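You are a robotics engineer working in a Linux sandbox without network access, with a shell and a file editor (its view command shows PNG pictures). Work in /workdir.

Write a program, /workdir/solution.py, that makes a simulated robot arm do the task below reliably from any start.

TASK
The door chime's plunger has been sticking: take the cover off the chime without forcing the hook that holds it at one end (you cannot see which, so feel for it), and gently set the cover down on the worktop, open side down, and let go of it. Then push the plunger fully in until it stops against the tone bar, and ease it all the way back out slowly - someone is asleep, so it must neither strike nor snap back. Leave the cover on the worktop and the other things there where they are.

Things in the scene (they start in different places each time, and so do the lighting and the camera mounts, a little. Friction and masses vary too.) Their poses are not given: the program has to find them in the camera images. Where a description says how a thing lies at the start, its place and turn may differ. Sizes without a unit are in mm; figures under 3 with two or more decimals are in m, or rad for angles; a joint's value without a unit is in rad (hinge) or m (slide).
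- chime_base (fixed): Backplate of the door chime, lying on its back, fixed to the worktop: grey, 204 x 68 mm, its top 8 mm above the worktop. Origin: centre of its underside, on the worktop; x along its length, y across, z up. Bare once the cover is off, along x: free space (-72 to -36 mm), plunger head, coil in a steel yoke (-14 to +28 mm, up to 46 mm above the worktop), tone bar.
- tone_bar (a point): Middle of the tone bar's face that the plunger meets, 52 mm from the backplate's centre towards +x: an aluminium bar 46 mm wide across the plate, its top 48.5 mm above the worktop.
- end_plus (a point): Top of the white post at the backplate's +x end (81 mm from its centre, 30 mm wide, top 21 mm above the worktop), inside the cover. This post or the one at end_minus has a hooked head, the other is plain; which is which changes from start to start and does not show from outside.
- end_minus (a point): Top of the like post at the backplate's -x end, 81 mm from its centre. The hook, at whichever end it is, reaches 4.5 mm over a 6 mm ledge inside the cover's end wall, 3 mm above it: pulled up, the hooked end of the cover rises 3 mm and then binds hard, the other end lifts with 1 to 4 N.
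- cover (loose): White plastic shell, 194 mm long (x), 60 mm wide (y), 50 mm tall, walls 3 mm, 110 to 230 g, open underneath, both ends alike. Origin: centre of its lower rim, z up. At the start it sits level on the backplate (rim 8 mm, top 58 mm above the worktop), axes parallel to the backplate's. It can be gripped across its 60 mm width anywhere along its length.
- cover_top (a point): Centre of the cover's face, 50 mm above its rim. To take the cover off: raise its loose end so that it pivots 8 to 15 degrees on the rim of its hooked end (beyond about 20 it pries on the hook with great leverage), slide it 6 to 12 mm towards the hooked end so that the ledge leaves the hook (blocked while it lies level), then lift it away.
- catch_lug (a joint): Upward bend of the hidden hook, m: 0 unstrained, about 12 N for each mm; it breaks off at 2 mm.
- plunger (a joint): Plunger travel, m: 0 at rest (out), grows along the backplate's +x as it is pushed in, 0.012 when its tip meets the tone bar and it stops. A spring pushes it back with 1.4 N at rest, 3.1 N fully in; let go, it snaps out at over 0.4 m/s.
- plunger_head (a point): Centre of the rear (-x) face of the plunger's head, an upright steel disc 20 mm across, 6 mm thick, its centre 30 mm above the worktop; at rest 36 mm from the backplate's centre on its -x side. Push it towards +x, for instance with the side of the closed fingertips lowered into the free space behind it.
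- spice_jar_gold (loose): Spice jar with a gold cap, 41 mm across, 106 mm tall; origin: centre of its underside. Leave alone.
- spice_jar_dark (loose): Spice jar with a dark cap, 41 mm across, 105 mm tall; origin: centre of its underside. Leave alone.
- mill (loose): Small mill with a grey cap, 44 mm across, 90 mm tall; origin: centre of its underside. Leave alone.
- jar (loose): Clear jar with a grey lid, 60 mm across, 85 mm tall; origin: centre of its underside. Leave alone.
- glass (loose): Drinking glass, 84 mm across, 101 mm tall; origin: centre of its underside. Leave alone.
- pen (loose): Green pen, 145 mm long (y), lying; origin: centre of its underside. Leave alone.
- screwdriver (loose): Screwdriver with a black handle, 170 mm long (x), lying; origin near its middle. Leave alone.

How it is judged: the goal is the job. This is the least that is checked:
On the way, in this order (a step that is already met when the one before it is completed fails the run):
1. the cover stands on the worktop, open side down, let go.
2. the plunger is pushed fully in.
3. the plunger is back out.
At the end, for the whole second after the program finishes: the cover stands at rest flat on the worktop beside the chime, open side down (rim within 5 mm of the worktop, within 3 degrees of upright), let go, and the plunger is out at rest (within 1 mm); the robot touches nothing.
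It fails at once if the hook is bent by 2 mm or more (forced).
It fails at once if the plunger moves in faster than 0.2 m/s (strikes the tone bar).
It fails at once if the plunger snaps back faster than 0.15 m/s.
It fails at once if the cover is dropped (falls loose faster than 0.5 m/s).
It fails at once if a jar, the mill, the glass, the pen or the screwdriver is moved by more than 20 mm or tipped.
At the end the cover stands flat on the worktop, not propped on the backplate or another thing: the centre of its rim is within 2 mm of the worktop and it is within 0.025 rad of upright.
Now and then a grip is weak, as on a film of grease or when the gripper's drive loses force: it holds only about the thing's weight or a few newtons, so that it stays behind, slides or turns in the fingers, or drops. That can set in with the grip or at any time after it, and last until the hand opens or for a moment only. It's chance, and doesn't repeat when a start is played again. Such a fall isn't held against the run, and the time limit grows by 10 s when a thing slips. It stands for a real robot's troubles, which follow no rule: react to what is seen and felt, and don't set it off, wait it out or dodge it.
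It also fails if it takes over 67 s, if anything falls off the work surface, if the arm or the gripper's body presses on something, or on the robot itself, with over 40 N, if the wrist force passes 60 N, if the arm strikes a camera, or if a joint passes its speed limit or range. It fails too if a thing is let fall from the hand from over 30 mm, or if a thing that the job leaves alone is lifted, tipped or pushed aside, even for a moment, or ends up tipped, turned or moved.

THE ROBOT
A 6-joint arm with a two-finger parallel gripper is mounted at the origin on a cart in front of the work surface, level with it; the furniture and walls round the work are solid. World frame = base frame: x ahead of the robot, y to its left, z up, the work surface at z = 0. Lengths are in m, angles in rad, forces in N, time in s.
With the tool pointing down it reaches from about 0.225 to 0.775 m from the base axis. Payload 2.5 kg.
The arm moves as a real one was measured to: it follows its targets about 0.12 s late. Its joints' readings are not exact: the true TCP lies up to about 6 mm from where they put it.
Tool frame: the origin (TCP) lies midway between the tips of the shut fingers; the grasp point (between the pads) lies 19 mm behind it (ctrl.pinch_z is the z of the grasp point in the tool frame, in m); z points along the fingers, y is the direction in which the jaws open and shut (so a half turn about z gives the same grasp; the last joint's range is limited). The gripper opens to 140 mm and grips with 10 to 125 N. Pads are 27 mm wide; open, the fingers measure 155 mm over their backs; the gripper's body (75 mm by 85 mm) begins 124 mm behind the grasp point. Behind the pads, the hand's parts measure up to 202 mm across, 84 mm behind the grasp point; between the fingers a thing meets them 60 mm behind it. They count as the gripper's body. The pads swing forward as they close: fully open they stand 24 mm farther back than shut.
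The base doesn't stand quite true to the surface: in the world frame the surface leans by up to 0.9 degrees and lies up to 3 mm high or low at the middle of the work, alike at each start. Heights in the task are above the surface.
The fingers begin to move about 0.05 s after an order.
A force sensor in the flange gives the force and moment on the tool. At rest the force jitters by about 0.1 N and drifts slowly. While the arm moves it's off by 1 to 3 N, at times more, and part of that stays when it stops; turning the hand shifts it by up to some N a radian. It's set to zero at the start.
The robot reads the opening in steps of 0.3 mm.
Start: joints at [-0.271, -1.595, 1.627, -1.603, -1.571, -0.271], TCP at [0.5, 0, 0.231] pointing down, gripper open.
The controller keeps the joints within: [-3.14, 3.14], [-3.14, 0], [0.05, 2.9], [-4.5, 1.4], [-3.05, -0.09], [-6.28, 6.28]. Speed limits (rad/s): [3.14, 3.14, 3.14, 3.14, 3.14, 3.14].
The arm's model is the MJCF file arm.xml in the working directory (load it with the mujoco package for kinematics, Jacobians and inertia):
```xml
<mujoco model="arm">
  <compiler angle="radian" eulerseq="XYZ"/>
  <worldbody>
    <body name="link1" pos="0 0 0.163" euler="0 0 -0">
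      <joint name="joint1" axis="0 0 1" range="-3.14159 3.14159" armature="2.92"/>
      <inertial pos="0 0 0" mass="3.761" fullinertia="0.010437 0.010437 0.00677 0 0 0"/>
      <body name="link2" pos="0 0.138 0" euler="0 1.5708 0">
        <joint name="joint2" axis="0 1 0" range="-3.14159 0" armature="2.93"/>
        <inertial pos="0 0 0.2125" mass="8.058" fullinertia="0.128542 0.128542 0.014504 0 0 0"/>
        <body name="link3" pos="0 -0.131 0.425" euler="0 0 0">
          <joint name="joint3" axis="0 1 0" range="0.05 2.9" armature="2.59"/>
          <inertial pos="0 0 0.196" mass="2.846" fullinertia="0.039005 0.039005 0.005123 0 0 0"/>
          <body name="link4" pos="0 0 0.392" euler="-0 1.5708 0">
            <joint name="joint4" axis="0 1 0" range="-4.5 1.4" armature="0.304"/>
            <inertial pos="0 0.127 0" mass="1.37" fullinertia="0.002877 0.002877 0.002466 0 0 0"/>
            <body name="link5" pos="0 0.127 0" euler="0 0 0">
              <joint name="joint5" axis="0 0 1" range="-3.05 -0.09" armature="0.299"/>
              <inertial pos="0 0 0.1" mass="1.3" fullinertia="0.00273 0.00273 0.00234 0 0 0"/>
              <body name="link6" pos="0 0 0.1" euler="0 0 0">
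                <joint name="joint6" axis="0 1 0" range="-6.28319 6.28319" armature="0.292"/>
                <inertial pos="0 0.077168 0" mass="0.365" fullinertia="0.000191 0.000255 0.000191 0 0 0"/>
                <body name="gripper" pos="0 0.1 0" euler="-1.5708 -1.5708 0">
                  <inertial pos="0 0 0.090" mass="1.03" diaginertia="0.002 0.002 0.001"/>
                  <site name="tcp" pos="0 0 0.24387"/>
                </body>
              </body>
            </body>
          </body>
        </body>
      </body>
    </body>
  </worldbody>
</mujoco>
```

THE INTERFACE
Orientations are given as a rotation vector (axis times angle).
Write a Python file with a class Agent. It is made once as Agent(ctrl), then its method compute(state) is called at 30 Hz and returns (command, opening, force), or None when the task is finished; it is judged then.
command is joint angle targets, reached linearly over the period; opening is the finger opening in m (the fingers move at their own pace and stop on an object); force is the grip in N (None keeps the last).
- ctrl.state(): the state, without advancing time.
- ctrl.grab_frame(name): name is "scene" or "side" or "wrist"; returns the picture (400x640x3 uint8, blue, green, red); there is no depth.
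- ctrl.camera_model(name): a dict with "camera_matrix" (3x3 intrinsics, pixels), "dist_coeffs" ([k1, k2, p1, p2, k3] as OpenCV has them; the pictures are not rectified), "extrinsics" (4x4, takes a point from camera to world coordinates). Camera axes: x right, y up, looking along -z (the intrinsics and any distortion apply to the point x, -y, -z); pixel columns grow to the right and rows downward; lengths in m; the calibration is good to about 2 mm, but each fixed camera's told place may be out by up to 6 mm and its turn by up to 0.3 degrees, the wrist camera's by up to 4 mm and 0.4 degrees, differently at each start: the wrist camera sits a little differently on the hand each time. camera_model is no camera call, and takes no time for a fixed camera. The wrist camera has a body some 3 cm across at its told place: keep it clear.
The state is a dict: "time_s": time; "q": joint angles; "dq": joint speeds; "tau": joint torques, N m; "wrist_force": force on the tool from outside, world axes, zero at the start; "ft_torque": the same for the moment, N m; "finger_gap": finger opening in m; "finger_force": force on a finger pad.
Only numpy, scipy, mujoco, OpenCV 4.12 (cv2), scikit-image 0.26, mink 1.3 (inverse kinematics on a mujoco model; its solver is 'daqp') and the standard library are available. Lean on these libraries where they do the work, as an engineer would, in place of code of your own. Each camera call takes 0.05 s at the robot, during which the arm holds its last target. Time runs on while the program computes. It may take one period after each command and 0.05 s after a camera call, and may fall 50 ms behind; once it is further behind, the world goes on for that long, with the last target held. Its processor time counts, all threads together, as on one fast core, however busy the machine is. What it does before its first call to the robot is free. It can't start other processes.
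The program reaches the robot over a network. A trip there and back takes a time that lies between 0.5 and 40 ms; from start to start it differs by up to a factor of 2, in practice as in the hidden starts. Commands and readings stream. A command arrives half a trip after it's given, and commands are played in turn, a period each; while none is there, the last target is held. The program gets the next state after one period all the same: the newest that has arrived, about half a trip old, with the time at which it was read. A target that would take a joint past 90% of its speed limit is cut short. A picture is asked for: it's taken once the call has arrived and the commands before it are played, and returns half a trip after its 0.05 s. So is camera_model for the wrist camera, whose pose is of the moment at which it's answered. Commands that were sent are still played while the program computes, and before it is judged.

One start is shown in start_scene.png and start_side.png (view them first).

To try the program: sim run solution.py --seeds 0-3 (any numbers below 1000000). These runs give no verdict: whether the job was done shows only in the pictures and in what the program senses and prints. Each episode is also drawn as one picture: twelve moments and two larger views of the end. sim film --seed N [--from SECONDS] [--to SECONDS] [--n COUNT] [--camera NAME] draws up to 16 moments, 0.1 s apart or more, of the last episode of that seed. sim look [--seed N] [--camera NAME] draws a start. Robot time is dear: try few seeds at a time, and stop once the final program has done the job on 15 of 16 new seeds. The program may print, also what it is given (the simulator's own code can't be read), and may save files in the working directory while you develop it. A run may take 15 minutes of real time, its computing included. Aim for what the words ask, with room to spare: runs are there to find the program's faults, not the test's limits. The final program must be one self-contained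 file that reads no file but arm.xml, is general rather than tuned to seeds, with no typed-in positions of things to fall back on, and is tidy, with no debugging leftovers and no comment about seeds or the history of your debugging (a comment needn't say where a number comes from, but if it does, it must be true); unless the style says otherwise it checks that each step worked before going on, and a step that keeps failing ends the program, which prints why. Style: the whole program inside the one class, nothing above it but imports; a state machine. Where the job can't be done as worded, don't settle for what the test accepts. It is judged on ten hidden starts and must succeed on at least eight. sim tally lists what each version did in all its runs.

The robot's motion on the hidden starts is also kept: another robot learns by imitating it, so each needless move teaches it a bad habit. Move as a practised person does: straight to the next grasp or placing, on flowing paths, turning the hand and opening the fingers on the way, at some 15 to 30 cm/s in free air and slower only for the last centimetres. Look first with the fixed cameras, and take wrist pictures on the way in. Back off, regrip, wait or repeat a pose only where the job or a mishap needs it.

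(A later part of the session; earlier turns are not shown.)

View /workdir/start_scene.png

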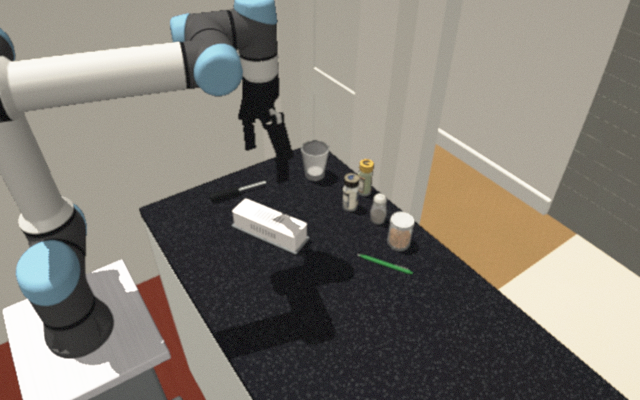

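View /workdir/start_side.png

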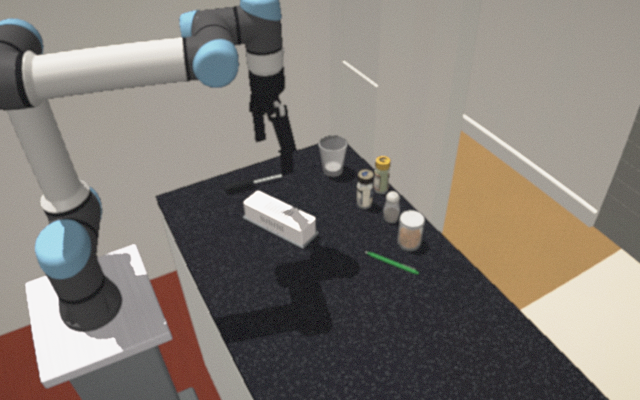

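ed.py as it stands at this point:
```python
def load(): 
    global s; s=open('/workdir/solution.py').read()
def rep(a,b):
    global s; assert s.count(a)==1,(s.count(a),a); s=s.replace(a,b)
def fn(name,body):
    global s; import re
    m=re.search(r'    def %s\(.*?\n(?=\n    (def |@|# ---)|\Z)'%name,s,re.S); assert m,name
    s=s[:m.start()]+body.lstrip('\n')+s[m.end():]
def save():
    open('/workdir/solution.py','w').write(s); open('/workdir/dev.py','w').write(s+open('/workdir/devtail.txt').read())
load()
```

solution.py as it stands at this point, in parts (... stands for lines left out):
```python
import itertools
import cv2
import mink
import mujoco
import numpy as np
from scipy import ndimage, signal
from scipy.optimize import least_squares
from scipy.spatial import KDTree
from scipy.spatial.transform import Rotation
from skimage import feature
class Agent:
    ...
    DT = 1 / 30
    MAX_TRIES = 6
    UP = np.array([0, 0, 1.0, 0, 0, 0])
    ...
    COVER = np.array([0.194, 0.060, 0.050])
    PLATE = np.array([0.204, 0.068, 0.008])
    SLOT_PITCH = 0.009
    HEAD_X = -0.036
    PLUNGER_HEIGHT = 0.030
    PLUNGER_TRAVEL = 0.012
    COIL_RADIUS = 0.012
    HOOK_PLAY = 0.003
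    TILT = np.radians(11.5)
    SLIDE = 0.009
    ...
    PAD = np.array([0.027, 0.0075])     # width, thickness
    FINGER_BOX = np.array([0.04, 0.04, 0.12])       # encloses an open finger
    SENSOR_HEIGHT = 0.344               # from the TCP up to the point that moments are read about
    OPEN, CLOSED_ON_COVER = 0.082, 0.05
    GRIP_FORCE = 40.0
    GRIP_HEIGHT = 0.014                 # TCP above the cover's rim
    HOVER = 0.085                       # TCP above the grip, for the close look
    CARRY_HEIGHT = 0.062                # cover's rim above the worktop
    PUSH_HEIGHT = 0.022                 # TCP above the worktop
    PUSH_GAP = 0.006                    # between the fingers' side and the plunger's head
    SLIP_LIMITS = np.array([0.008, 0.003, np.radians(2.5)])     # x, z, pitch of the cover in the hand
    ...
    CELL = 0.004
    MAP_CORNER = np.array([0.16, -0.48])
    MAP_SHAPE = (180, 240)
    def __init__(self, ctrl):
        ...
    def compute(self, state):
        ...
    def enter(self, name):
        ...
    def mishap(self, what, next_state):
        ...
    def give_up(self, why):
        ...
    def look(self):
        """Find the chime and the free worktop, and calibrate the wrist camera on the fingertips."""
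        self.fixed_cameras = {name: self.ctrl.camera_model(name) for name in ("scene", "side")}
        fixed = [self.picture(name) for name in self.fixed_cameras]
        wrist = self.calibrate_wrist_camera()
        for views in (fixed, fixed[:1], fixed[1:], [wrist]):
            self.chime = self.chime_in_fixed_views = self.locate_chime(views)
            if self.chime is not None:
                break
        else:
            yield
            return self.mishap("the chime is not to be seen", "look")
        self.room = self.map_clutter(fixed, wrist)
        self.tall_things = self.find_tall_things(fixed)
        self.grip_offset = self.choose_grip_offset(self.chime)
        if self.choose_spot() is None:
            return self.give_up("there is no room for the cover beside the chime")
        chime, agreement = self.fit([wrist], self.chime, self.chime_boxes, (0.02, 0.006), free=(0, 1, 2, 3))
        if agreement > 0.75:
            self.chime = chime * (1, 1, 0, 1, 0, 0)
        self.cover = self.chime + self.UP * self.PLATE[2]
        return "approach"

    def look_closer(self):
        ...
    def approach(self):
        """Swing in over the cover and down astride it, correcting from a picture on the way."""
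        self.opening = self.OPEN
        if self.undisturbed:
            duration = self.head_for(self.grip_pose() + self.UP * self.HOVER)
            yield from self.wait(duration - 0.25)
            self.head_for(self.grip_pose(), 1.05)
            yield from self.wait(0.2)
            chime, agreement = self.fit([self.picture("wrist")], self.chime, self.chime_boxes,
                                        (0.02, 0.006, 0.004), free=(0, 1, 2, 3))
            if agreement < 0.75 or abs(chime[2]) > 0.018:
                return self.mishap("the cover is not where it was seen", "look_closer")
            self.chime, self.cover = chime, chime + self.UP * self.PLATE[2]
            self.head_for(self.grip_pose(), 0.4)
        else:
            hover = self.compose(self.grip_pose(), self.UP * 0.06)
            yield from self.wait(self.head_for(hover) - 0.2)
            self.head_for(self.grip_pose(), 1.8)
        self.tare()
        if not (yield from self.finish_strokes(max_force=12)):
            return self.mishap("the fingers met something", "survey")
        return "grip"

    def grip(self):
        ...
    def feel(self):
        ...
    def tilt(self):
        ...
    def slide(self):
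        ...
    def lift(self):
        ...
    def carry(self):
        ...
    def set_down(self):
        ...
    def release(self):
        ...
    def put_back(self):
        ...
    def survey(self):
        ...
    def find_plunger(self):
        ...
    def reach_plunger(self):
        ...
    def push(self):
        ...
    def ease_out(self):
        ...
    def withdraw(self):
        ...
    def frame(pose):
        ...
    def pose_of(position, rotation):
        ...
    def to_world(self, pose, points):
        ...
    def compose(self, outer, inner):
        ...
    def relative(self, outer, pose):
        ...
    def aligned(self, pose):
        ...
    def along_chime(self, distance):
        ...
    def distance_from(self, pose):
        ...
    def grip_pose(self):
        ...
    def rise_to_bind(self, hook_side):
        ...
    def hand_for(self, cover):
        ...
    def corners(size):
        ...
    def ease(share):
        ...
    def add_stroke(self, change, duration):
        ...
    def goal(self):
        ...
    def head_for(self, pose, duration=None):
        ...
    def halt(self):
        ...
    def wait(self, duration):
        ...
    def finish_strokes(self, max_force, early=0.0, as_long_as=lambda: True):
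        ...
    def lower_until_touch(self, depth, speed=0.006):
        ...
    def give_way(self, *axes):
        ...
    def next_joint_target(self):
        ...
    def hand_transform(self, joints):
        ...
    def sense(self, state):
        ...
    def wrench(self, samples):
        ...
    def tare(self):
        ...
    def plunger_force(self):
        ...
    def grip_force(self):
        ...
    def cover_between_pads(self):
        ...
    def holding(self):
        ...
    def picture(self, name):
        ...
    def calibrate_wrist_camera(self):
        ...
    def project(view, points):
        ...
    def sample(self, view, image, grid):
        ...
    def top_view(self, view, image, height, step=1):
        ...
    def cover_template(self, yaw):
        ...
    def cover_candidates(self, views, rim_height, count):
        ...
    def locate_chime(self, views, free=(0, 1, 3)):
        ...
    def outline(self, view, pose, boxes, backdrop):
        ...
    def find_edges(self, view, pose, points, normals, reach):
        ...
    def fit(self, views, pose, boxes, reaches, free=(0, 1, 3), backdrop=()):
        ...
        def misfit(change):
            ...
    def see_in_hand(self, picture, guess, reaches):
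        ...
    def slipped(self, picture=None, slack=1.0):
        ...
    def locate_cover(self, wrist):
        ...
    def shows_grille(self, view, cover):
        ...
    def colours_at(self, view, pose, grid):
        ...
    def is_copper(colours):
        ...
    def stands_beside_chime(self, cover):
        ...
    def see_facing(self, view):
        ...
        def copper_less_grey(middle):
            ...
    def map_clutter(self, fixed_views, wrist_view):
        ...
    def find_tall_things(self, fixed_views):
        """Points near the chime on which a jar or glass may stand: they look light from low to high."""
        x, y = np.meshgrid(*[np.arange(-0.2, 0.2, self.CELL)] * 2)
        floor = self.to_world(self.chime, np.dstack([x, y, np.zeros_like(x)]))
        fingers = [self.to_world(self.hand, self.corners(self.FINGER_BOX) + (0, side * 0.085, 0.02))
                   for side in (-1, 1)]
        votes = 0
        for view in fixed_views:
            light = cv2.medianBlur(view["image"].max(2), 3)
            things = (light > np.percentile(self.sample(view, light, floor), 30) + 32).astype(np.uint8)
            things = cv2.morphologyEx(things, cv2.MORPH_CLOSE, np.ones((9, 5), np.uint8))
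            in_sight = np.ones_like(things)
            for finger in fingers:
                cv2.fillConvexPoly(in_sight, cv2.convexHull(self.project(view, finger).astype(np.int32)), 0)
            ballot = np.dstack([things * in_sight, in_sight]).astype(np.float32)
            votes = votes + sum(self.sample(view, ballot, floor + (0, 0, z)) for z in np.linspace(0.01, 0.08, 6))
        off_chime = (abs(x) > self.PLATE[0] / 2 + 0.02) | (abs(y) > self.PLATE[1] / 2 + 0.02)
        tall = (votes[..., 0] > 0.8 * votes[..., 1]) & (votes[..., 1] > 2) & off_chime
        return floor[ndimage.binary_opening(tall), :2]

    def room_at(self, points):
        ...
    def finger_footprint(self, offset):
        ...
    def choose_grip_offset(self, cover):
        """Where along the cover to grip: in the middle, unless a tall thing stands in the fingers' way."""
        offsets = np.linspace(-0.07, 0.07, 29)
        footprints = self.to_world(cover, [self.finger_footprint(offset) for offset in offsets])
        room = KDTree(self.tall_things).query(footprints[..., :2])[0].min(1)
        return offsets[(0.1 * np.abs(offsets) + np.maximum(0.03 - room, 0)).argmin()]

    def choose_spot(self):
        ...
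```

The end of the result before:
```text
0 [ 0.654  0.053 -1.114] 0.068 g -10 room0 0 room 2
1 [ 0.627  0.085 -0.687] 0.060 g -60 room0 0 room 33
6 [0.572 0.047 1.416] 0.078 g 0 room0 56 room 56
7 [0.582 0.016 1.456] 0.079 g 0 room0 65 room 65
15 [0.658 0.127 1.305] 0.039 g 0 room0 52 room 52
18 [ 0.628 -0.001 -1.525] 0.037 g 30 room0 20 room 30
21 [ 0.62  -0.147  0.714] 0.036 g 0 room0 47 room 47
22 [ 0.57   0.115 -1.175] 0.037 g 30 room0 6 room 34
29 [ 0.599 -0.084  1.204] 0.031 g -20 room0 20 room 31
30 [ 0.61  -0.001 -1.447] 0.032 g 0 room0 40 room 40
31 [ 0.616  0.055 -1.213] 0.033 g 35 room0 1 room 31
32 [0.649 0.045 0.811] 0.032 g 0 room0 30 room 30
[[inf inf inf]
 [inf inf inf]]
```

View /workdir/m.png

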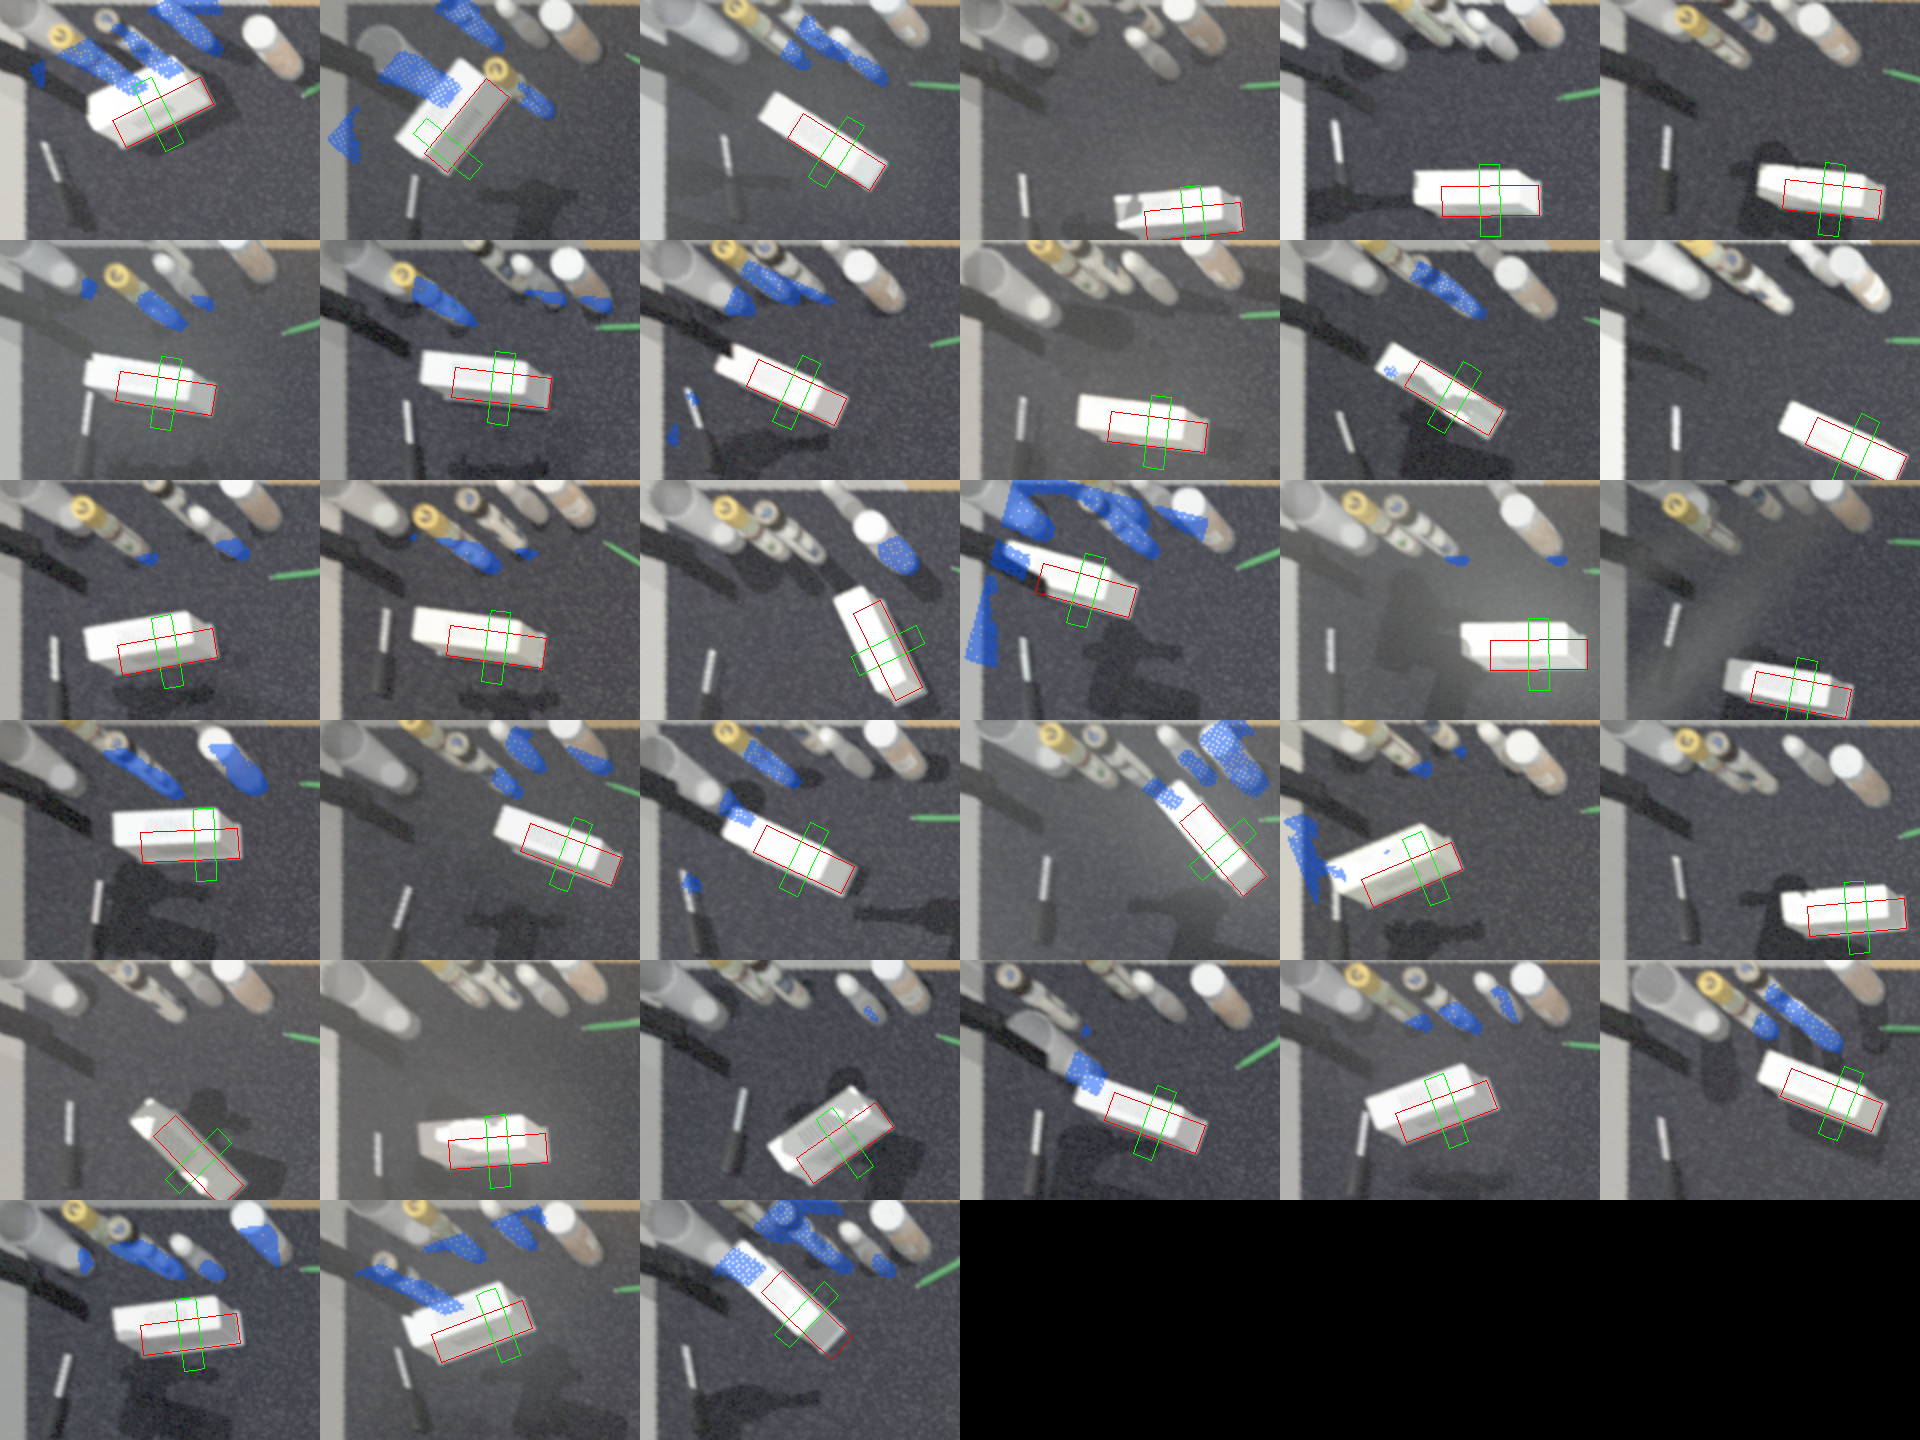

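```bash
cd /workdir; python3 - <<'E'
from ed import *
rep("ndimage.binary_opening(tall), :2]","ndimage.binary_opening(tall, np.ones((4, 4))), :2]")
rep('''        room = KDTree(self.tall_things).query(footprints[..., :2])[0].min(1)
        return offsets[(0.1 * np.abs(offsets) + np.maximum(0.03 - room, 0)).argmin()]
''','''        crowding = np.maximum(0.03 - KDTree(self.tall_things).query(footprints[..., :2])[0], 0)
        return offsets[(0.1 * np.abs(offsets) + crowding.max(1) + 2 * crowding.mean(1)).argmin()]
''')
t=open('devtail.txt').read().replace("    t0=None;","""    def choose_grip_offset(s,c):
        import json
        return json.load(open('/workdir/inj.json')).get('g%.0f'%(s.chime_in_fixed_views[0]*100),super().choose_grip_offset(c))
    t0=None;""")
open('devtail.txt','w').write(t)
save()
E
python3 t9.py | awk '$(NF-2)<35'; echo '{"g48":0.07,"g51":0.07}' > inj.json; sim run dev.py --seeds 110,115,22,3,26
```

```text
0 [ 0.654  0.053 -1.114] 0.080 g -70 room0 0 room 2
1 [ 0.627  0.085 -0.687] 0.062 g -60 room0 0 room 33
18 [ 0.628 -0.001 -1.525] 0.034 g 30 room0 20 room 33
29 [ 0.599 -0.084  1.204] 0.035 g -20 room0 20 room 31
31 [ 0.616  0.055 -1.213] 0.031 g 30 room0 4 room 34
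32 [0.649 0.045 0.811] 0.030 g 0 room0 30 room 30
seed 110: ran (18.6 s, 0.16 s of it while the program computed)
  peaks (forces smoothed over 0.04 s; joint_speed as a share of its limit): {'wrist_N': 10.09, 'joint_speed': 0.63}
  printed:
    Done: the cover stands on the worktop and the plunger went fully in and out.
    654_53 facing -1 look@0.0 approach@0.0 {651.8 50.7 7.2 -63.8 0.85} grip@2.5 {70.4 -15.1 0.2 0.69} feel@2.9 [F [-0.3  0.2  3.8]] tilt@4.1 [pull 7.0 g -70 lever -0.46 My -0.08 rise 5.3] {70.3 -15.1 0.5 0.70} slide@5.5 lift@6.8 {70.2 -15.2 0.5 0.77} carry@7.4 set_down@8.1 {70.3 -15.2 0.6 0.77} release@9.8 [dz -1.0] {70.6 -13.8 0.7 0.77} find_plunger@10.0 reach_plunger@10.4 push@12.4 ease_out@14.5 [F 5.8] withdraw@16.5 None@17.3
seed 115: ran (19.24 s, 0.08 s of it while the program computed)
  peaks (forces smoothed over 0.04 s; joint_speed as a share of its limit): {'wrist_N': 11.39, 'joint_speed': 0.46}
  printed:
    Done: the cover stands on the worktop and the plunger went fully in and out.
    627_85 facing -1 look@0.0 approach@0.0 {624.9 81.0 5.2 -38.8 0.86} grip@2.3 {59.7 -16.7 -1.0 0.73} feel@2.8 [F [-1.2 -0.7  5.3]] tilt@4.3 [pull 7.3 g -60 lever 0.43 My 0.34 rise 7.5] {59.5 -17.0 -0.9 0.71} slide@5.7 lift@7.0 {59.4 -17.3 -0.8 0.72} carry@7.6 set_down@8.5 {59.4 -17.2 -0.6 0.73} release@10.3 [dz -1.5] {59.9 -15.7 -0.2 0.79} find_plunger@10.5 reach_plunger@10.9 push@13.1 ease_out@15.2 [F 6.1] withdraw@17.1 None@17.9
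seed 22: ran (18.56 s, 0.22 s of it while the program computed)
  peaks (forces smoothed over 0.04 s; joint_speed as a share of its limit): {'wrist_N': 8.67, 'joint_speed': 0.65}
  printed:
    Done: the cover stands on the worktop and the plunger went fully in and out.
    616_55 facing -1 look@0.0 approach@0.0 {619.9 46.8 4.8 -69.4 0.90} grip@2.4 {-27.2 -14.1 2.0 0.58} feel@2.9 [F [0.2 0.2 3. ]] tilt@4.3 [pull 7.1 g 30 lever -0.43 My -0.32 rise 6.7] {-25.5 -14.5 1.0 0.44} {-29.6 -14.4 1.2 0.56} slide@5.7 lift@7.0 {-27.3 -14.2 1.8 0.42} {-21.1 -14.5 1.6 0.58} carry@7.6 set_down@8.3 {-27.3 -14.2 1.7 0.42} {-30.9 -13.9 1.8 0.58} release@10.0 [dz -0.9] {-27.2 -12.9 1.5 0.48} {-30.9 -12.8 1.7 0.62} find_plunger@10.2 reach_plunger@10.6 push@12.3 ease_out@14.4 [F 6.1] withdraw@16.4 None@17.2
seed 3: ran (19.22 s, 0.13 s of it while the program computed)
  peaks (forces smoothed over 0.04 s; joint_speed as a share of its limit): {'wrist_N': 11.46, 'joint_speed': 0.45}
  printed:
    11.5 s, find_plunger: took a second look at the coil
    Done: the cover stands on the worktop and the plunger went fully in and out.
    484_-135 facing -1 look@0.0 approach@0.0 {483.3 -137.8 8.5 -85.1 0.76} grip@2.6 {-65.9 -17.9 3.9 0.40} feel@3.1 [F [-0.4  0.1  5.9]] tilt@4.2 [pull 8.1 g 70 lever 0.45 My -0.43 rise 5.5] {-64.1 -17.0 5.3 0.43} slide@5.7 lift@7.0 {-66.9 -17.8 4.3 0.42} carry@7.5 set_down@8.2 {-64.8 -18.1 3.8 0.29} {-70.8 -18.9 1.8 0.38} release@9.8 [dz -0.5] {-65.8 -16.8 2.2 0.34} {-70.5 -17.7 0.7 0.44} find_plunger@10.1 find_plunger@11.5 reach_plunger@11.5 push@13.2 ease_out@15.2 [F 5.8] withdraw@17.1 None@17.9
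seed 26: ran (19.17 s, 0.07 s of it while the program computed)
  peaks (forces smoothed over 0.04 s; joint_speed as a share of its limit): {'wrist_N': 10.01, 'joint_speed': 0.44}
  printed:
    11.4 s, find_plunger: took a second look at the coil
    Done: the cover stands on the worktop and the plunger went fully in and out.
    513_-31 facing -1 look@0.0 approach@0.0 {518.5 -39.0 6.7 -54.9 0.78} grip@2.2 {-66.6 -14.6 2.8 0.40} feel@2.7 [F [ 0.1 -0.   5.6]] tilt@4.1 [pull 6.1 g 70 lever -0.42 My -0.47 rise 6.8] {-65.0 -13.9 3.7 0.40} slide@5.5 lift@6.8 {-68.6 -14.5 3.3 0.34} carry@7.4 set_down@8.1 {-73.0 -14.3 3.1 0.28} {-71.4 -15.6 1.5 0.38} release@9.8 [dz -0.9] {-71.9 -12.7 1.8 0.33} {-70.8 -14.3 -0.1 0.43} find_plunger@10.0 find_plunger@11.4 reach_plunger@11.4 push@13.1 ease_out@15.1 [F 5.7] withdraw@17.1 None@17.9
seed 3 drawn, picture: /workdir/pics/film_86_3.png
seed 22 drawn, picture: /workdir/pics/film_86_22.png
seed 26 drawn, picture: /workdir/pics/film_86_26.png
seed 110 drawn, picture: /workdir/pics/film_86_110.png
seed 115 drawn, picture: /workdir/pics/film_86_115.png
5 run
```

```bash
cd /workdir; python3 - <<'E'
from ed import *
rep('''        self.grip_offset = self.choose_grip_offset(self.chime)
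''','''        self.grip_offset = self.choose_grip_offset(self.chime)
        if self.grip_offset > 0.032:
            # The other half turn keeps the longer part of the cover before the wrist camera.
            self.chime[3] -= np.copysign(np.pi, self.chime[3])
            self.grip_offset = -self.grip_offset
''')
rep("if agreement < 0.75 or abs(chime[2])","if agreement < 0.7 or abs(chime[2])")
save()
E
for s in 110 115; do sim film --seed $s --from 1.6 --to 13 --n 12 --camera wrist; cp $(ls -t pics/part* | head -1) f$s.png; done; python3 -c "
import cv2,numpy as np
cv2.imwrite('m.png',np.vstack([cv2.imread('f110.png'),cv2.imread('f115.png')]))"; echo '{"g51":0.07}' > inj.json; sim run dev.py --seeds 26
```

View /workdir/m.png

```text
picture: /workdir/pics/part_6_110.png
picture: /workdir/pics/part_7_115.png
seed 26: ran (19.43 s, 0.05 s of it while the program computed)
  peaks (forces smoothed over 0.04 s; joint_speed as a share of its limit): {'wrist_N': 9.43, 'joint_speed': 0.65}
  printed:
    Done: the cover stands on the worktop and the plunger went fully in and out.
    513_-31 facing 1 look@0.0 approach@0.0 {516.1 -38.1 5.2 125.8 0.86} grip@3.2 {71.4 -13.4 -1.8 0.69} feel@3.7 [F [ 0.6 -0.1  4.6]] tilt@5.4 [pull 8.2 g -70 lever 0.43 My 0.48 rise 8.5] {71.0 -13.7 -1.7 0.76} slide@6.8 lift@8.1 {70.8 -14.3 -1.3 0.76} carry@8.7 set_down@9.4 {70.7 -14.5 -1.3 0.76} release@11.1 [dz -0.6] {70.8 -13.8 -1.6 0.76} find_plunger@11.3 reach_plunger@11.7 push@13.4 ease_out@15.4 [F 5.7] withdraw@17.3 None@18.1
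seed 26 drawn, picture: /workdir/pics/film_87_26.png
1 run
```

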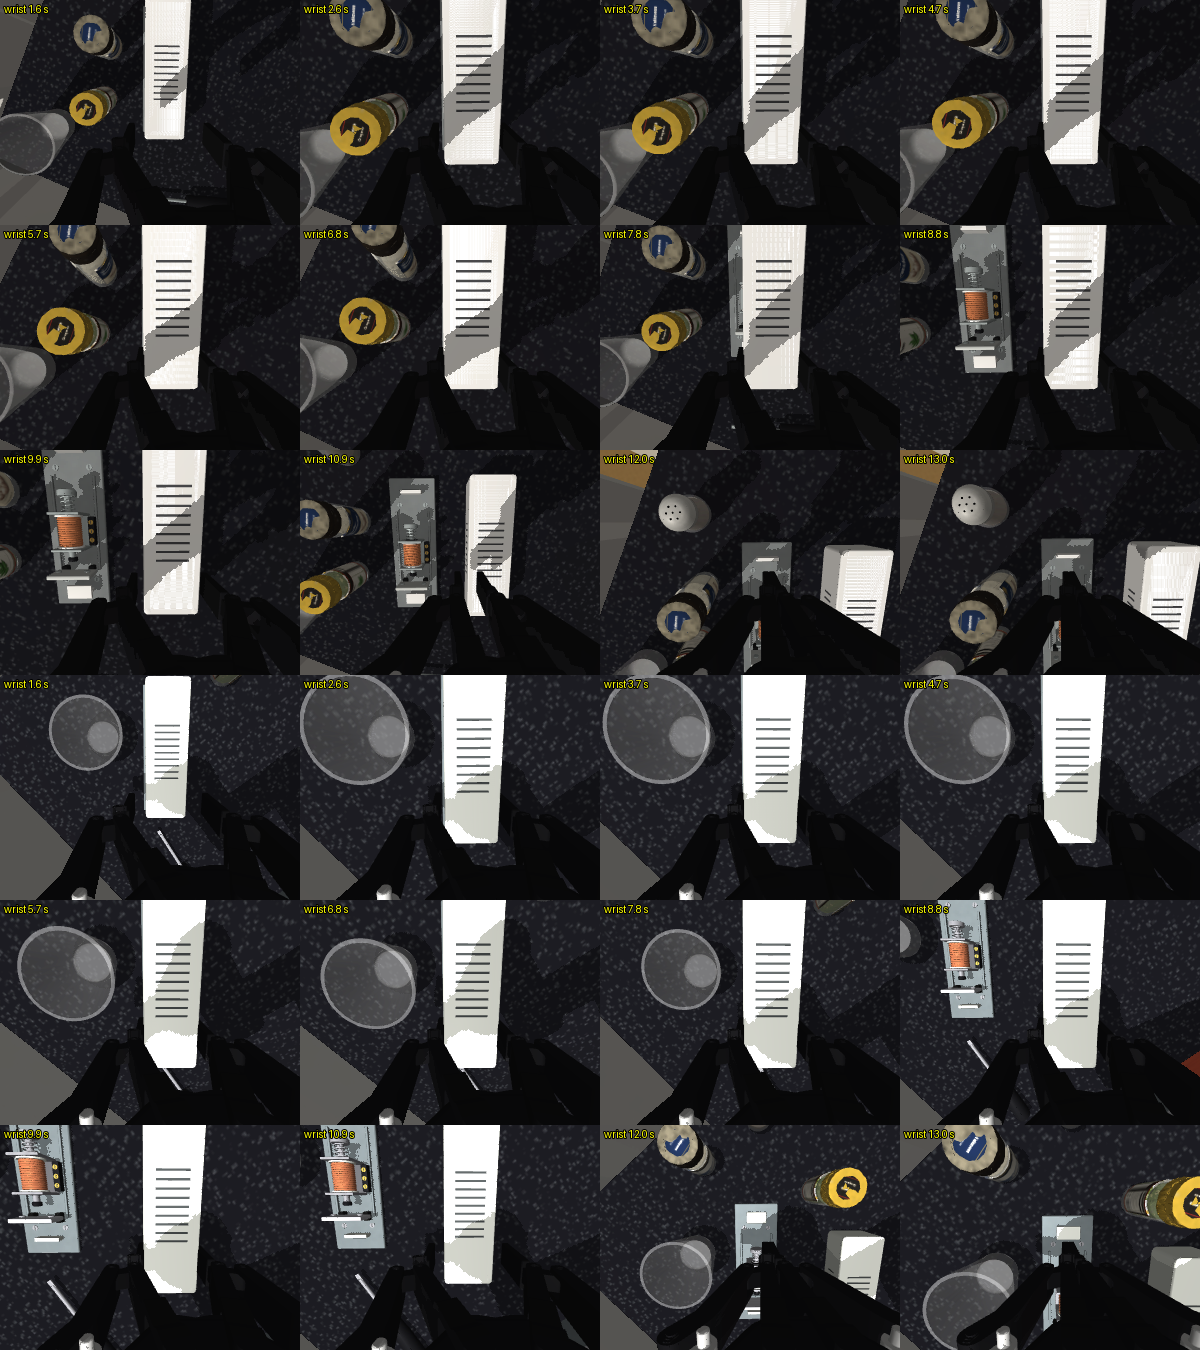

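```bash
cd /workdir; awk 'length>120{print "long "FNR}' solution.py; grep -niE "seed|debug|pickle|open\(" solution.py; python3 - <<'E'
import re
s=open('solution.py').read()
for n in set(re.findall(r'def (\w+)',s))|set(re.findall(r'^    ([A-Z_]+) =',s,re.M)):
    if len(re.findall(r'\b'+n+r'\b',s))<2: print('unused',n)
E
sed -n '/vision: free space/,$p' solution.py; sim run solution.py --seeds 200-215 | grep -v -e drawn -e printed
```

```text
unused compute
unused __init__
    # ------------------------------------------------------------------ vision: free space

    def map_clutter(self, fixed_views, wrist_view):
        """Distance from each map cell to the nearest thing or worktop edge, the chime aside."""
        bulky = np.ones(self.MAP_SHAPE, bool)
        slim = np.zeros(self.MAP_SHAPE, np.uint8)
        chime = self.to_world(self.chime, np.vstack(self.chime_boxes))
        for view in fixed_views + [wrist_view]:
            others = np.full(view["grey"].shape, 255, np.uint8)
            cv2.fillConvexPoly(others, cv2.convexHull(self.project(view, chime).astype(np.int32)), 0)
            others = cv2.erode(others, np.ones((15, 15) if view is wrist_view else (7, 7), np.uint8))
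            light = cv2.medianBlur(view["image"].max(2), 5 if view is wrist_view else 3)
            ridges = cv2.morphologyEx(light, cv2.MORPH_TOPHAT, np.ones((13, 13), np.uint8))
            ridges = cv2.dilate((ridges > 70) * others, np.ones((3, 3), np.uint8))
            ridges = (self.top_view(view, ridges, 0.006) > 127).astype(np.uint8)
            for streak in cv2.findContours(ridges, cv2.RETR_EXTERNAL, cv2.CHAIN_APPROX_NONE)[0]:
                width, length = np.sort(cv2.minAreaRect(streak)[1]) * self.CELL
                if length > 0.02:
                    cv2.drawContours(slim, [streak], 0, 1, cv2.FILLED)
                # The screwdriver's black handle does not show on the worktop: prolong its shaft.
                if 0.045 < length < 0.11 and width < 0.02:
                    dx, dy, x, y = cv2.fitLine(streak, cv2.DIST_L2, 0, 0.01, 0.01).ravel()
                    ends = [(int(x + n * dx), int(y + n * dy)) for n in np.array([-0.125, 0.125]) / self.CELL]
                    cv2.line(slim, *ends, 1, int(0.025 / self.CELL))
            if view is not wrist_view:
                top = self.top_view(view, light, 0)
                bright = top > np.percentile(top[top > 0], 30) + 35
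                seen = self.top_view(view, others, 0) > 127
                bulky &= ndimage.binary_dilation((top == 0) | (seen & bright), iterations=2)
        return ndimage.distance_transform_edt(~bulky & (slim == 0)) * self.CELL

    def find_tall_things(self, fixed_views):
        """Points near the chime on which a jar or glass may stand: they look light from low to high."""
        x, y = np.meshgrid(*[np.arange(-0.2, 0.2, self.CELL)] * 2)
        floor = self.to_world(self.chime, np.dstack([x, y, np.zeros_like(x)]))
        fingers = [self.to_world(self.hand, self.corners(self.FINGER_BOX) + (0, side * 0.085, 0.02))
                   for side in (-1, 1)]
        votes = 0
        for view in fixed_views:
            light = cv2.medianBlur(view["image"].max(2), 3)
            things = (light > np.percentile(self.sample(view, light, floor), 30) + 32).astype(np.uint8)
            things = cv2.morphologyEx(things, cv2.MORPH_CLOSE, np.ones((9, 5), np.uint8))
            in_sight = np.ones_like(things)
            for finger in fingers:
                cv2.fillConvexPoly(in_sight, cv2.convexHull(self.project(view, finger).astype(np.int32)), 0)
            ballot = np.dstack([things * in_sight, in_sight]).astype(np.float32)
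            votes = votes + sum(self.sample(view, ballot, floor + (0, 0, z)) for z in np.linspace(0.01, 0.08, 6))
        off_chime = (abs(x) > self.PLATE[0] / 2 + 0.02) | (abs(y) > self.PLATE[1] / 2 + 0.02)
        tall = (votes[..., 0] > 0.8 * votes[..., 1]) & (votes[..., 1] > 2) & off_chime
        return floor[ndimage.binary_opening(tall, np.ones((4, 4))), :2]

    def room_at(self, points):
        index = (points[..., :2] - self.MAP_CORNER) / self.CELL
        return ndimage.map_coordinates(self.room, np.moveaxis(index, -1, 0), order=1)

    def finger_footprint(self, offset):
        """The outer parts of the open fingers, seen from above, in the frame of the cover they span."""
        return [(offset + x, side * y, 0) for x in (-0.02, 0, 0.02) for y in (0.055, 0.072) for side in (-1, 1)]

    def choose_grip_offset(self, cover):
        """Where along the cover to grip: in the middle, unless a tall thing stands in the fingers' way."""
        offsets = np.linspace(-0.07, 0.07, 29)
        footprints = self.to_world(cover, [self.finger_footprint(offset) for offset in offsets])
        crowding = np.maximum(0.03 - KDTree(self.tall_things).query(footprints[..., :2])[0], 0)
        return offsets[(0.1 * np.abs(offsets) + crowding.max(1) + 2 * crowding.mean(1)).argmin()]

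    def choose_spot(self):
        """The cover's pose at the nearest place beside the chime with room for it and the hand."""
        body = [(x, y, 0) for x in np.linspace(-0.097, 0.097, 11) for y in (-0.03, 0, 0.03)]
        shape = np.array(body + self.finger_footprint(self.grip_offset)) @ self.frame(self.chime).T
        offsets = [(x, side * y, 0) for x in np.linspace(-0.12, 0.12, 13)
                   for y in np.linspace(0.11, 0.21, 6) for side in (-1, 1)]
        spots = self.to_world(self.chime, offsets)
        room = self.room_at(spots[:, None] + shape).min(1)
        halfway = self.room_at((spots[:, None] + self.chime[:3]) / 2 + shape).min(1)
        radius = np.linalg.norm(spots[:, :2], axis=1)
        cost = (np.linalg.norm(offsets, axis=1) + 5 * np.maximum(0.035 - room, 0)
                + 3 * np.maximum(0.02 - halfway, 0) + 0.02 * radius)
        cost[(room < 0.012) | (radius < 0.3) | (radius > 0.72)] = np.inf
        return np.concatenate([spots[cost.argmin()], self.chime[3:]]) if cost.min() < np.inf else None
seed 200: ran (18.37 s, 0.08 s of it while the program computed)
  peaks (forces smoothed over 0.04 s; joint_speed as a share of its limit): {'wrist_N': 9.05, 'joint_speed': 0.7}
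    Done: the cover stands on the worktop and the plunger went fully in and out.
seed 201: ran (18.09 s, 0.12 s of it while the program computed)
  peaks (forces smoothed over 0.04 s; joint_speed as a share of its limit): {'wrist_N': 8.65, 'joint_speed': 0.54}
    Done: the cover stands on the worktop and the plunger went fully in and out.
seed 202: ran (18.66 s, 0.08 s of it while the program computed)
  peaks (forces smoothed over 0.04 s; joint_speed as a share of its limit): {'wrist_N': 9.78, 'joint_speed': 0.57}
    Done: the cover stands on the worktop and the plunger went fully in and out.
seed 203: ran (17.97 s, 0.13 s of it while the program computed)
  peaks (forces smoothed over 0.04 s; joint_speed as a share of its limit): {'wrist_N': 8.95, 'joint_speed': 0.7}
    Done: the cover stands on the worktop and the plunger went fully in and out.
seed 204: ran (26.02 s, 0.25 s of it while the program computed)
  peaks (forces smoothed over 0.04 s; joint_speed as a share of its limit): {'wrist_N': 12.05, 'joint_speed': 0.49}
    4.5 s, feel: the cover stayed behind
    Done: the cover stands on the worktop and the plunger went fully in and out.
seed 205: ran (17.85 s, 0.07 s of it while the program computed)
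  peaks (forces smoothed over 0.04 s; joint_speed as a share of its limit): {'wrist_N': 12.74, 'joint_speed': 0.56}
    Done: the cover stands on the worktop and the plunger went fully in and out.
seed 206: ran (18.54 s, 0.07 s of it while the program computed)
  peaks (forces smoothed over 0.04 s; joint_speed as a share of its limit): {'wrist_N': 10.72, 'joint_speed': 0.62}
    Done: the cover stands on the worktop and the plunger went fully in and out.
seed 207: ran (26.66 s, 0.35 s of it while the program computed)
  peaks (forces smoothed over 0.04 s; joint_speed as a share of its limit): {'wrist_N': 10.1, 'joint_speed': 0.63}
    5.3 s, tilt: the cover does not pivot
    Done: the cover stands on the worktop and the plunger went fully in and out.
seed 208: ran (18.31 s, 0.11 s of it while the program computed)
  peaks (forces smoothed over 0.04 s; joint_speed as a share of its limit): {'wrist_N': 9.02, 'joint_speed': 0.61}
    Done: the cover stands on the worktop and the plunger went fully in and out.
seed 209: ran (18.16 s, 0.14 s of it while the program computed)
  peaks (forces smoothed over 0.04 s; joint_speed as a share of its limit): {'wrist_N': 8.24, 'joint_speed': 0.65}
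    Done: the cover stands on the worktop and the plunger went fully in and out.
seed 210: ran (18.83 s, 0.08 s of it while the program computed)
  peaks (forces smoothed over 0.04 s; joint_speed as a share of its limit): {'wrist_N': 8.12, 'joint_speed': 0.57}
    Done: the cover stands on the worktop and the plunger went fully in and out.
seed 211: ran (18.02 s, 0.07 s of it while the program computed)
  peaks (forces smoothed over 0.04 s; joint_speed as a share of its limit): {'wrist_N': 9.44, 'joint_speed': 0.54}
    Done: the cover stands on the worktop and the plunger went fully in and out.
seed 212: ran (17.95 s)
  peaks (forces smoothed over 0.04 s; joint_speed as a share of its limit): {'wrist_N': 9.63, 'joint_speed': 0.6}
    Done: the cover stands on the worktop and the plunger went fully in and out.
seed 213: ran (18.52 s, 0.07 s of it while the program computed)
  peaks (forces smoothed over 0.04 s; joint_speed as a share of its limit): {'wrist_N': 10.21, 'joint_speed': 0.59}
    Done: the cover stands on the worktop and the plunger went fully in and out.
seed 214: ran (18.04 s, 0.12 s of it while the program computed)
  peaks (forces smoothed over 0.04 s; joint_speed as a share of its limit): {'wrist_N': 7.84, 'joint_speed': 0.69}
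    Done: the cover stands on the worktop and the plunger went fully in and out.
seed 215: ran (25.49 s, 0.38 s of it while the program computed)
  peaks (forces smoothed over 0.04 s; joint_speed as a share of its limit): {'wrist_N': 10.68, 'joint_speed': 0.41}
    2.8 s, feel: the grip gave way
    Done: the cover stands on the worktop and the plunger went fully in and out.
16 run
```

```bash
cd /workdir; for s in $(seq 200 215); do sim film --seed $s --from 0 --to 60 --n 2 --camera side | awk '{print $2}'; done > l.txt; sim film --seed 204 --from 2.6 --to 12.5 --n 12 --camera wrist | awk '{print $2}' | xargs -I{} cp {} m2.png; python3 -c "
import cv2,numpy as np
I=[cv2.imread(f.strip()) for f in open('l.txt')];print(I[0].shape)
O=[]
for im in I:
    w=300 if im.shape[0]<300 else im.shape[1]//2
    a,b=im[:,:w],im[:,w:2*w];h=im.shape[0]
    a,b=[cv2.cvtColor(x[int(h*.25):int(h*.8),int(w*.22):int(w*.78)],6) for x in(a,b)]
    O.append(cv2.resize(np.dstack([b,b,a]),(480,354),interpolation=cv2.INTER_CUBIC))
cv2.imwrite('m.png',np.vstack([np.hstack(O[i:i+4]) for i in range(0,16,4)]))"; sim tally | tail -8
```

View /workdir/m.png

View /workdir/m2.png

```text
(450, 1200, 3)
version 7, dev.py: 8 runs, on seeds 10,15,18,21-22,25-26,32; peak wrist force 41 N, highest fall 0 mm, largest shift of a thing to be left alone 1 mm
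version 8, dev.py: 5 runs, on seeds 1-3,5,15; peak wrist force 70 N, highest fall 26 mm, largest shift of a thing to be left alone 1 mm
version 9, dev.py: 5 runs, on seeds 1-3,5,15; peak wrist force 66 N, highest fall 33 mm, largest shift of a thing to be left alone 1 mm
version 10, solution.py: 16 runs, on seeds 100-115; peak wrist force 32 N, highest fall 1 mm, largest shift of a thing to be left alone 70 mm
version 11, dev.py: 2 runs, on seeds 2,4; peak wrist force 19 N, highest fall 18 mm, largest shift of a thing to be left alone 0 mm
version 12, dev.py: 5 runs, on seeds 3,22,26,110,115; peak wrist force 12 N, highest fall 0 mm, largest shift of a thing to be left alone 0 mm
version 13, dev.py: 1 runs, on seeds 26; peak wrist force 9 N, highest fall 0 mm, largest shift of a thing to be left alone 0 mm
version 14, solution.py as it stands: 16 runs, on seeds 200-215; peak wrist force 13 N, highest fall 1 mm, largest shift of a thing to be left alone 1 mm
```

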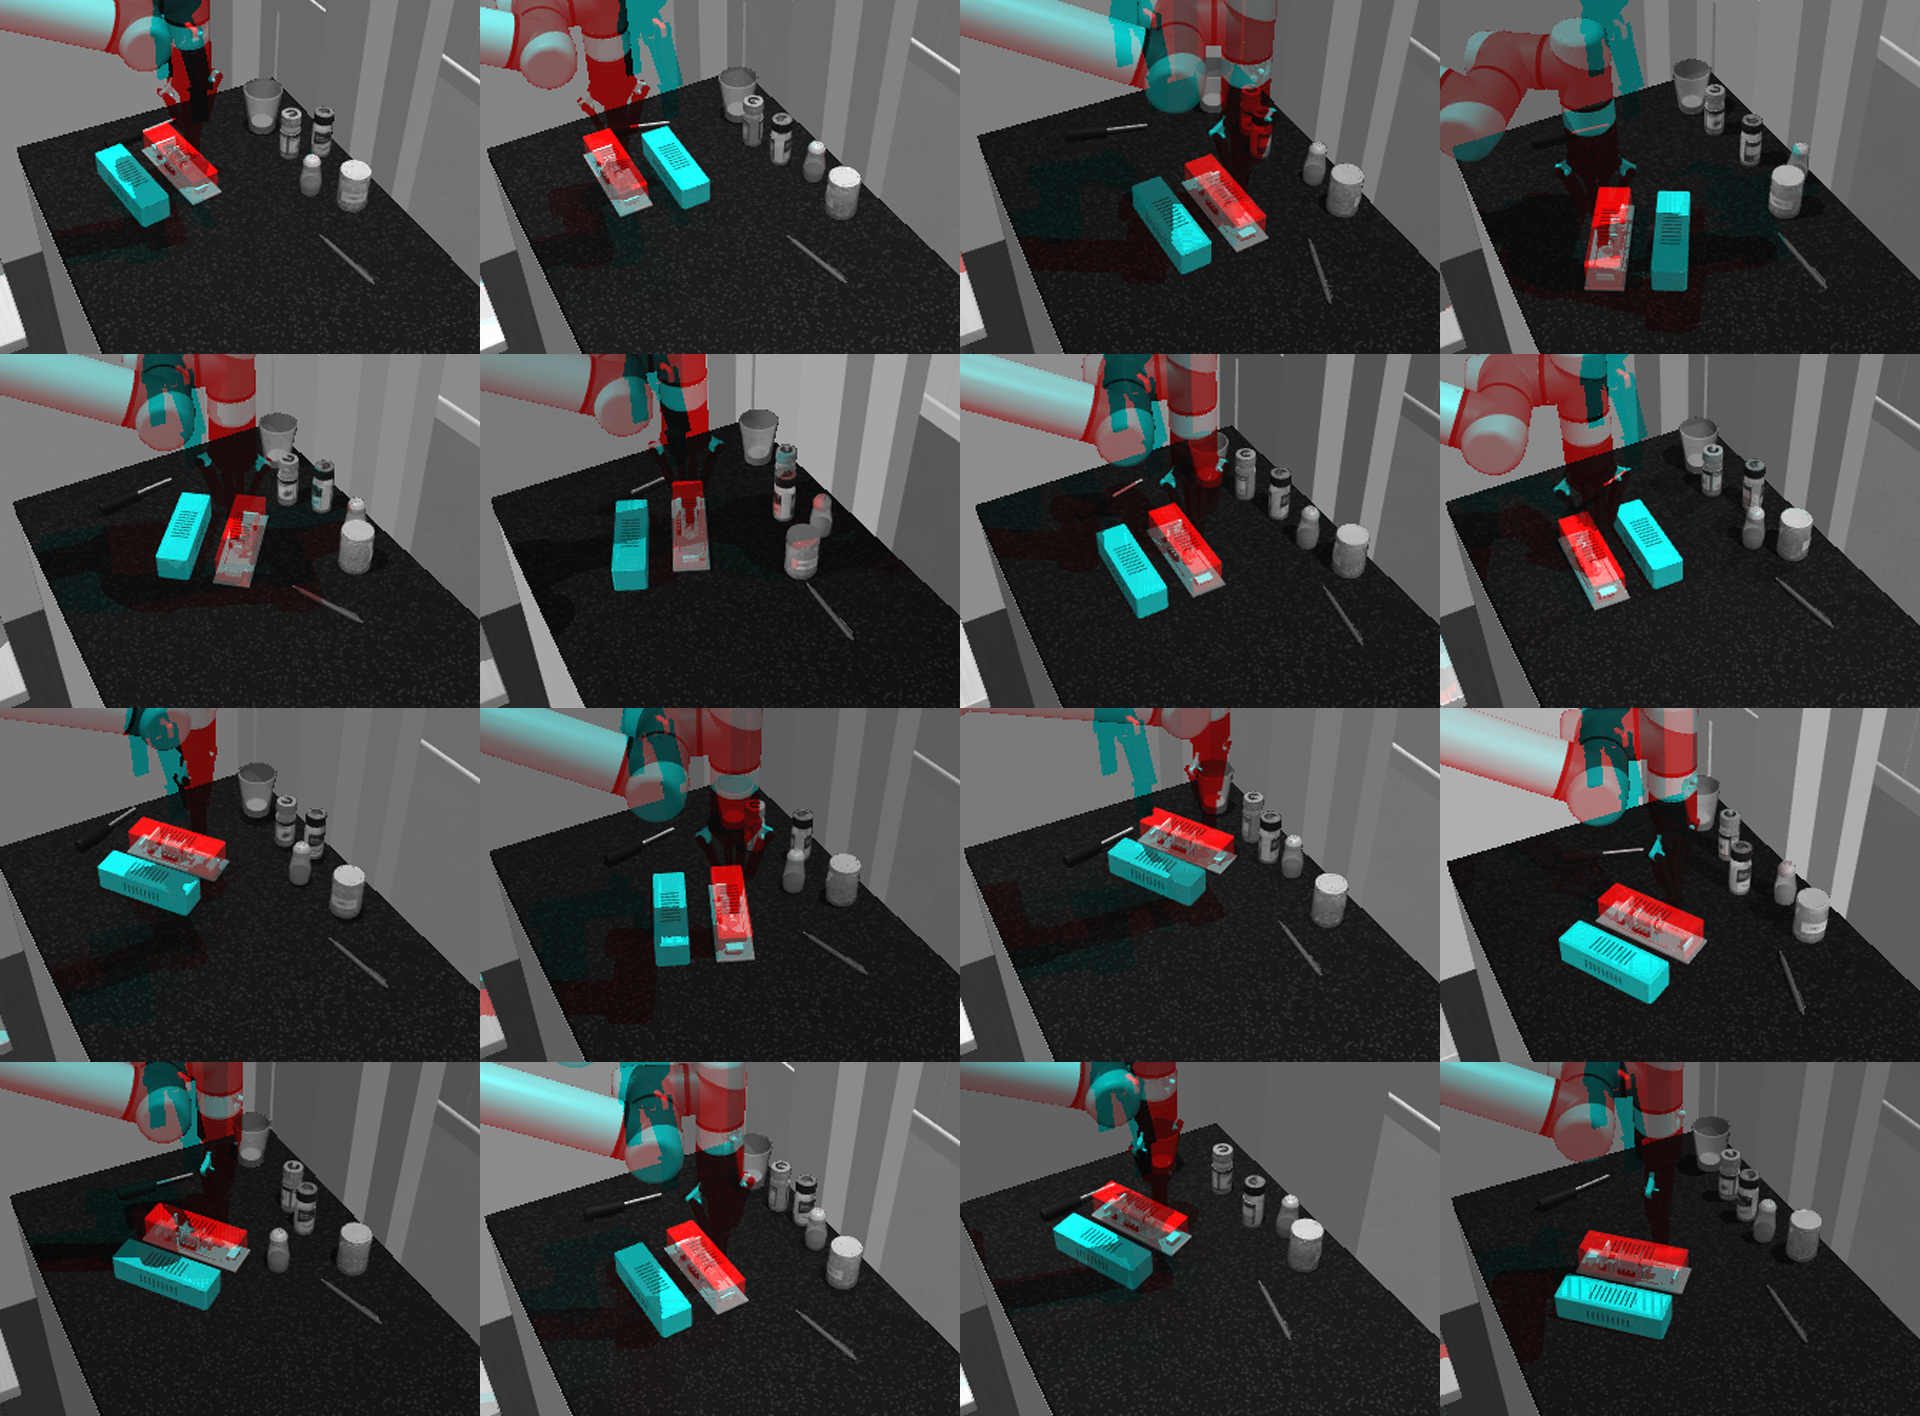

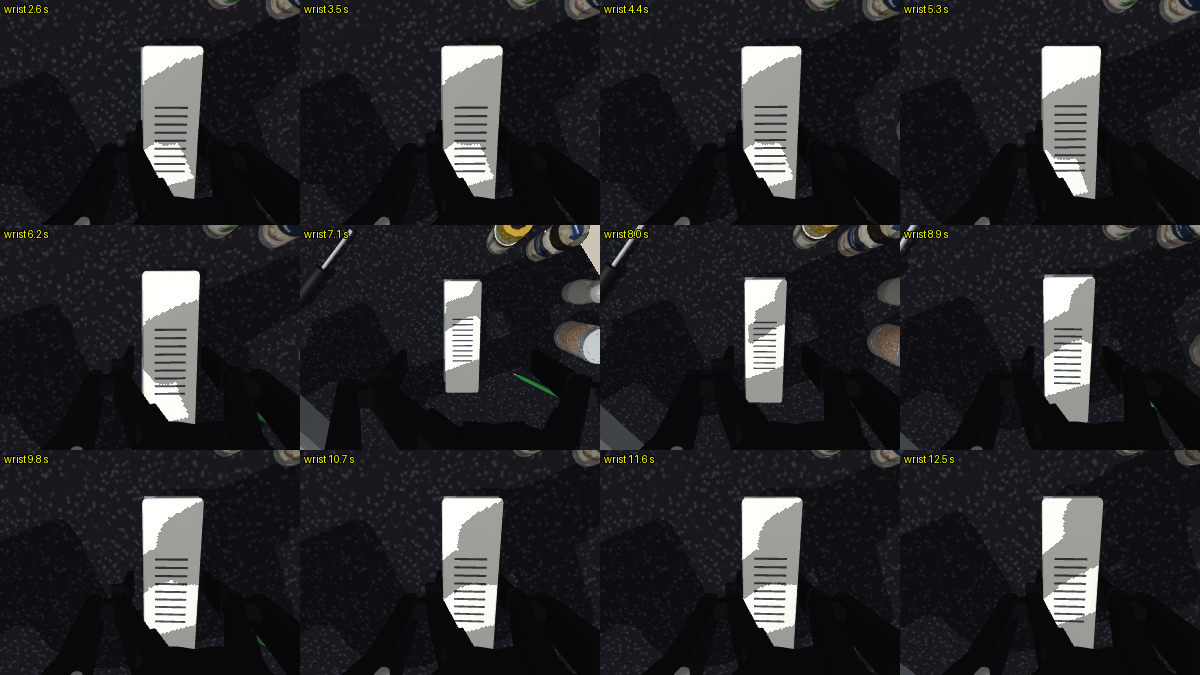

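```bash
cd /workdir; rm -rf data __pycache__ t[0-9].py v1.py exp.* head.txt vision.txt devtail.txt dev.py ed.py dump.py probe.py inj.json l.txt m*.png f1*.png; ls; sim tally | tail -1
```

```text
arm.xml
pics
solution.py
start_scene.png
start_side.png
version 14, solution.py as it stands: 16 runs, on seeds 200-215; peak wrist force 13 N, highest fall 1 mm, largest shift of a thing to be left alone 1 mm
```

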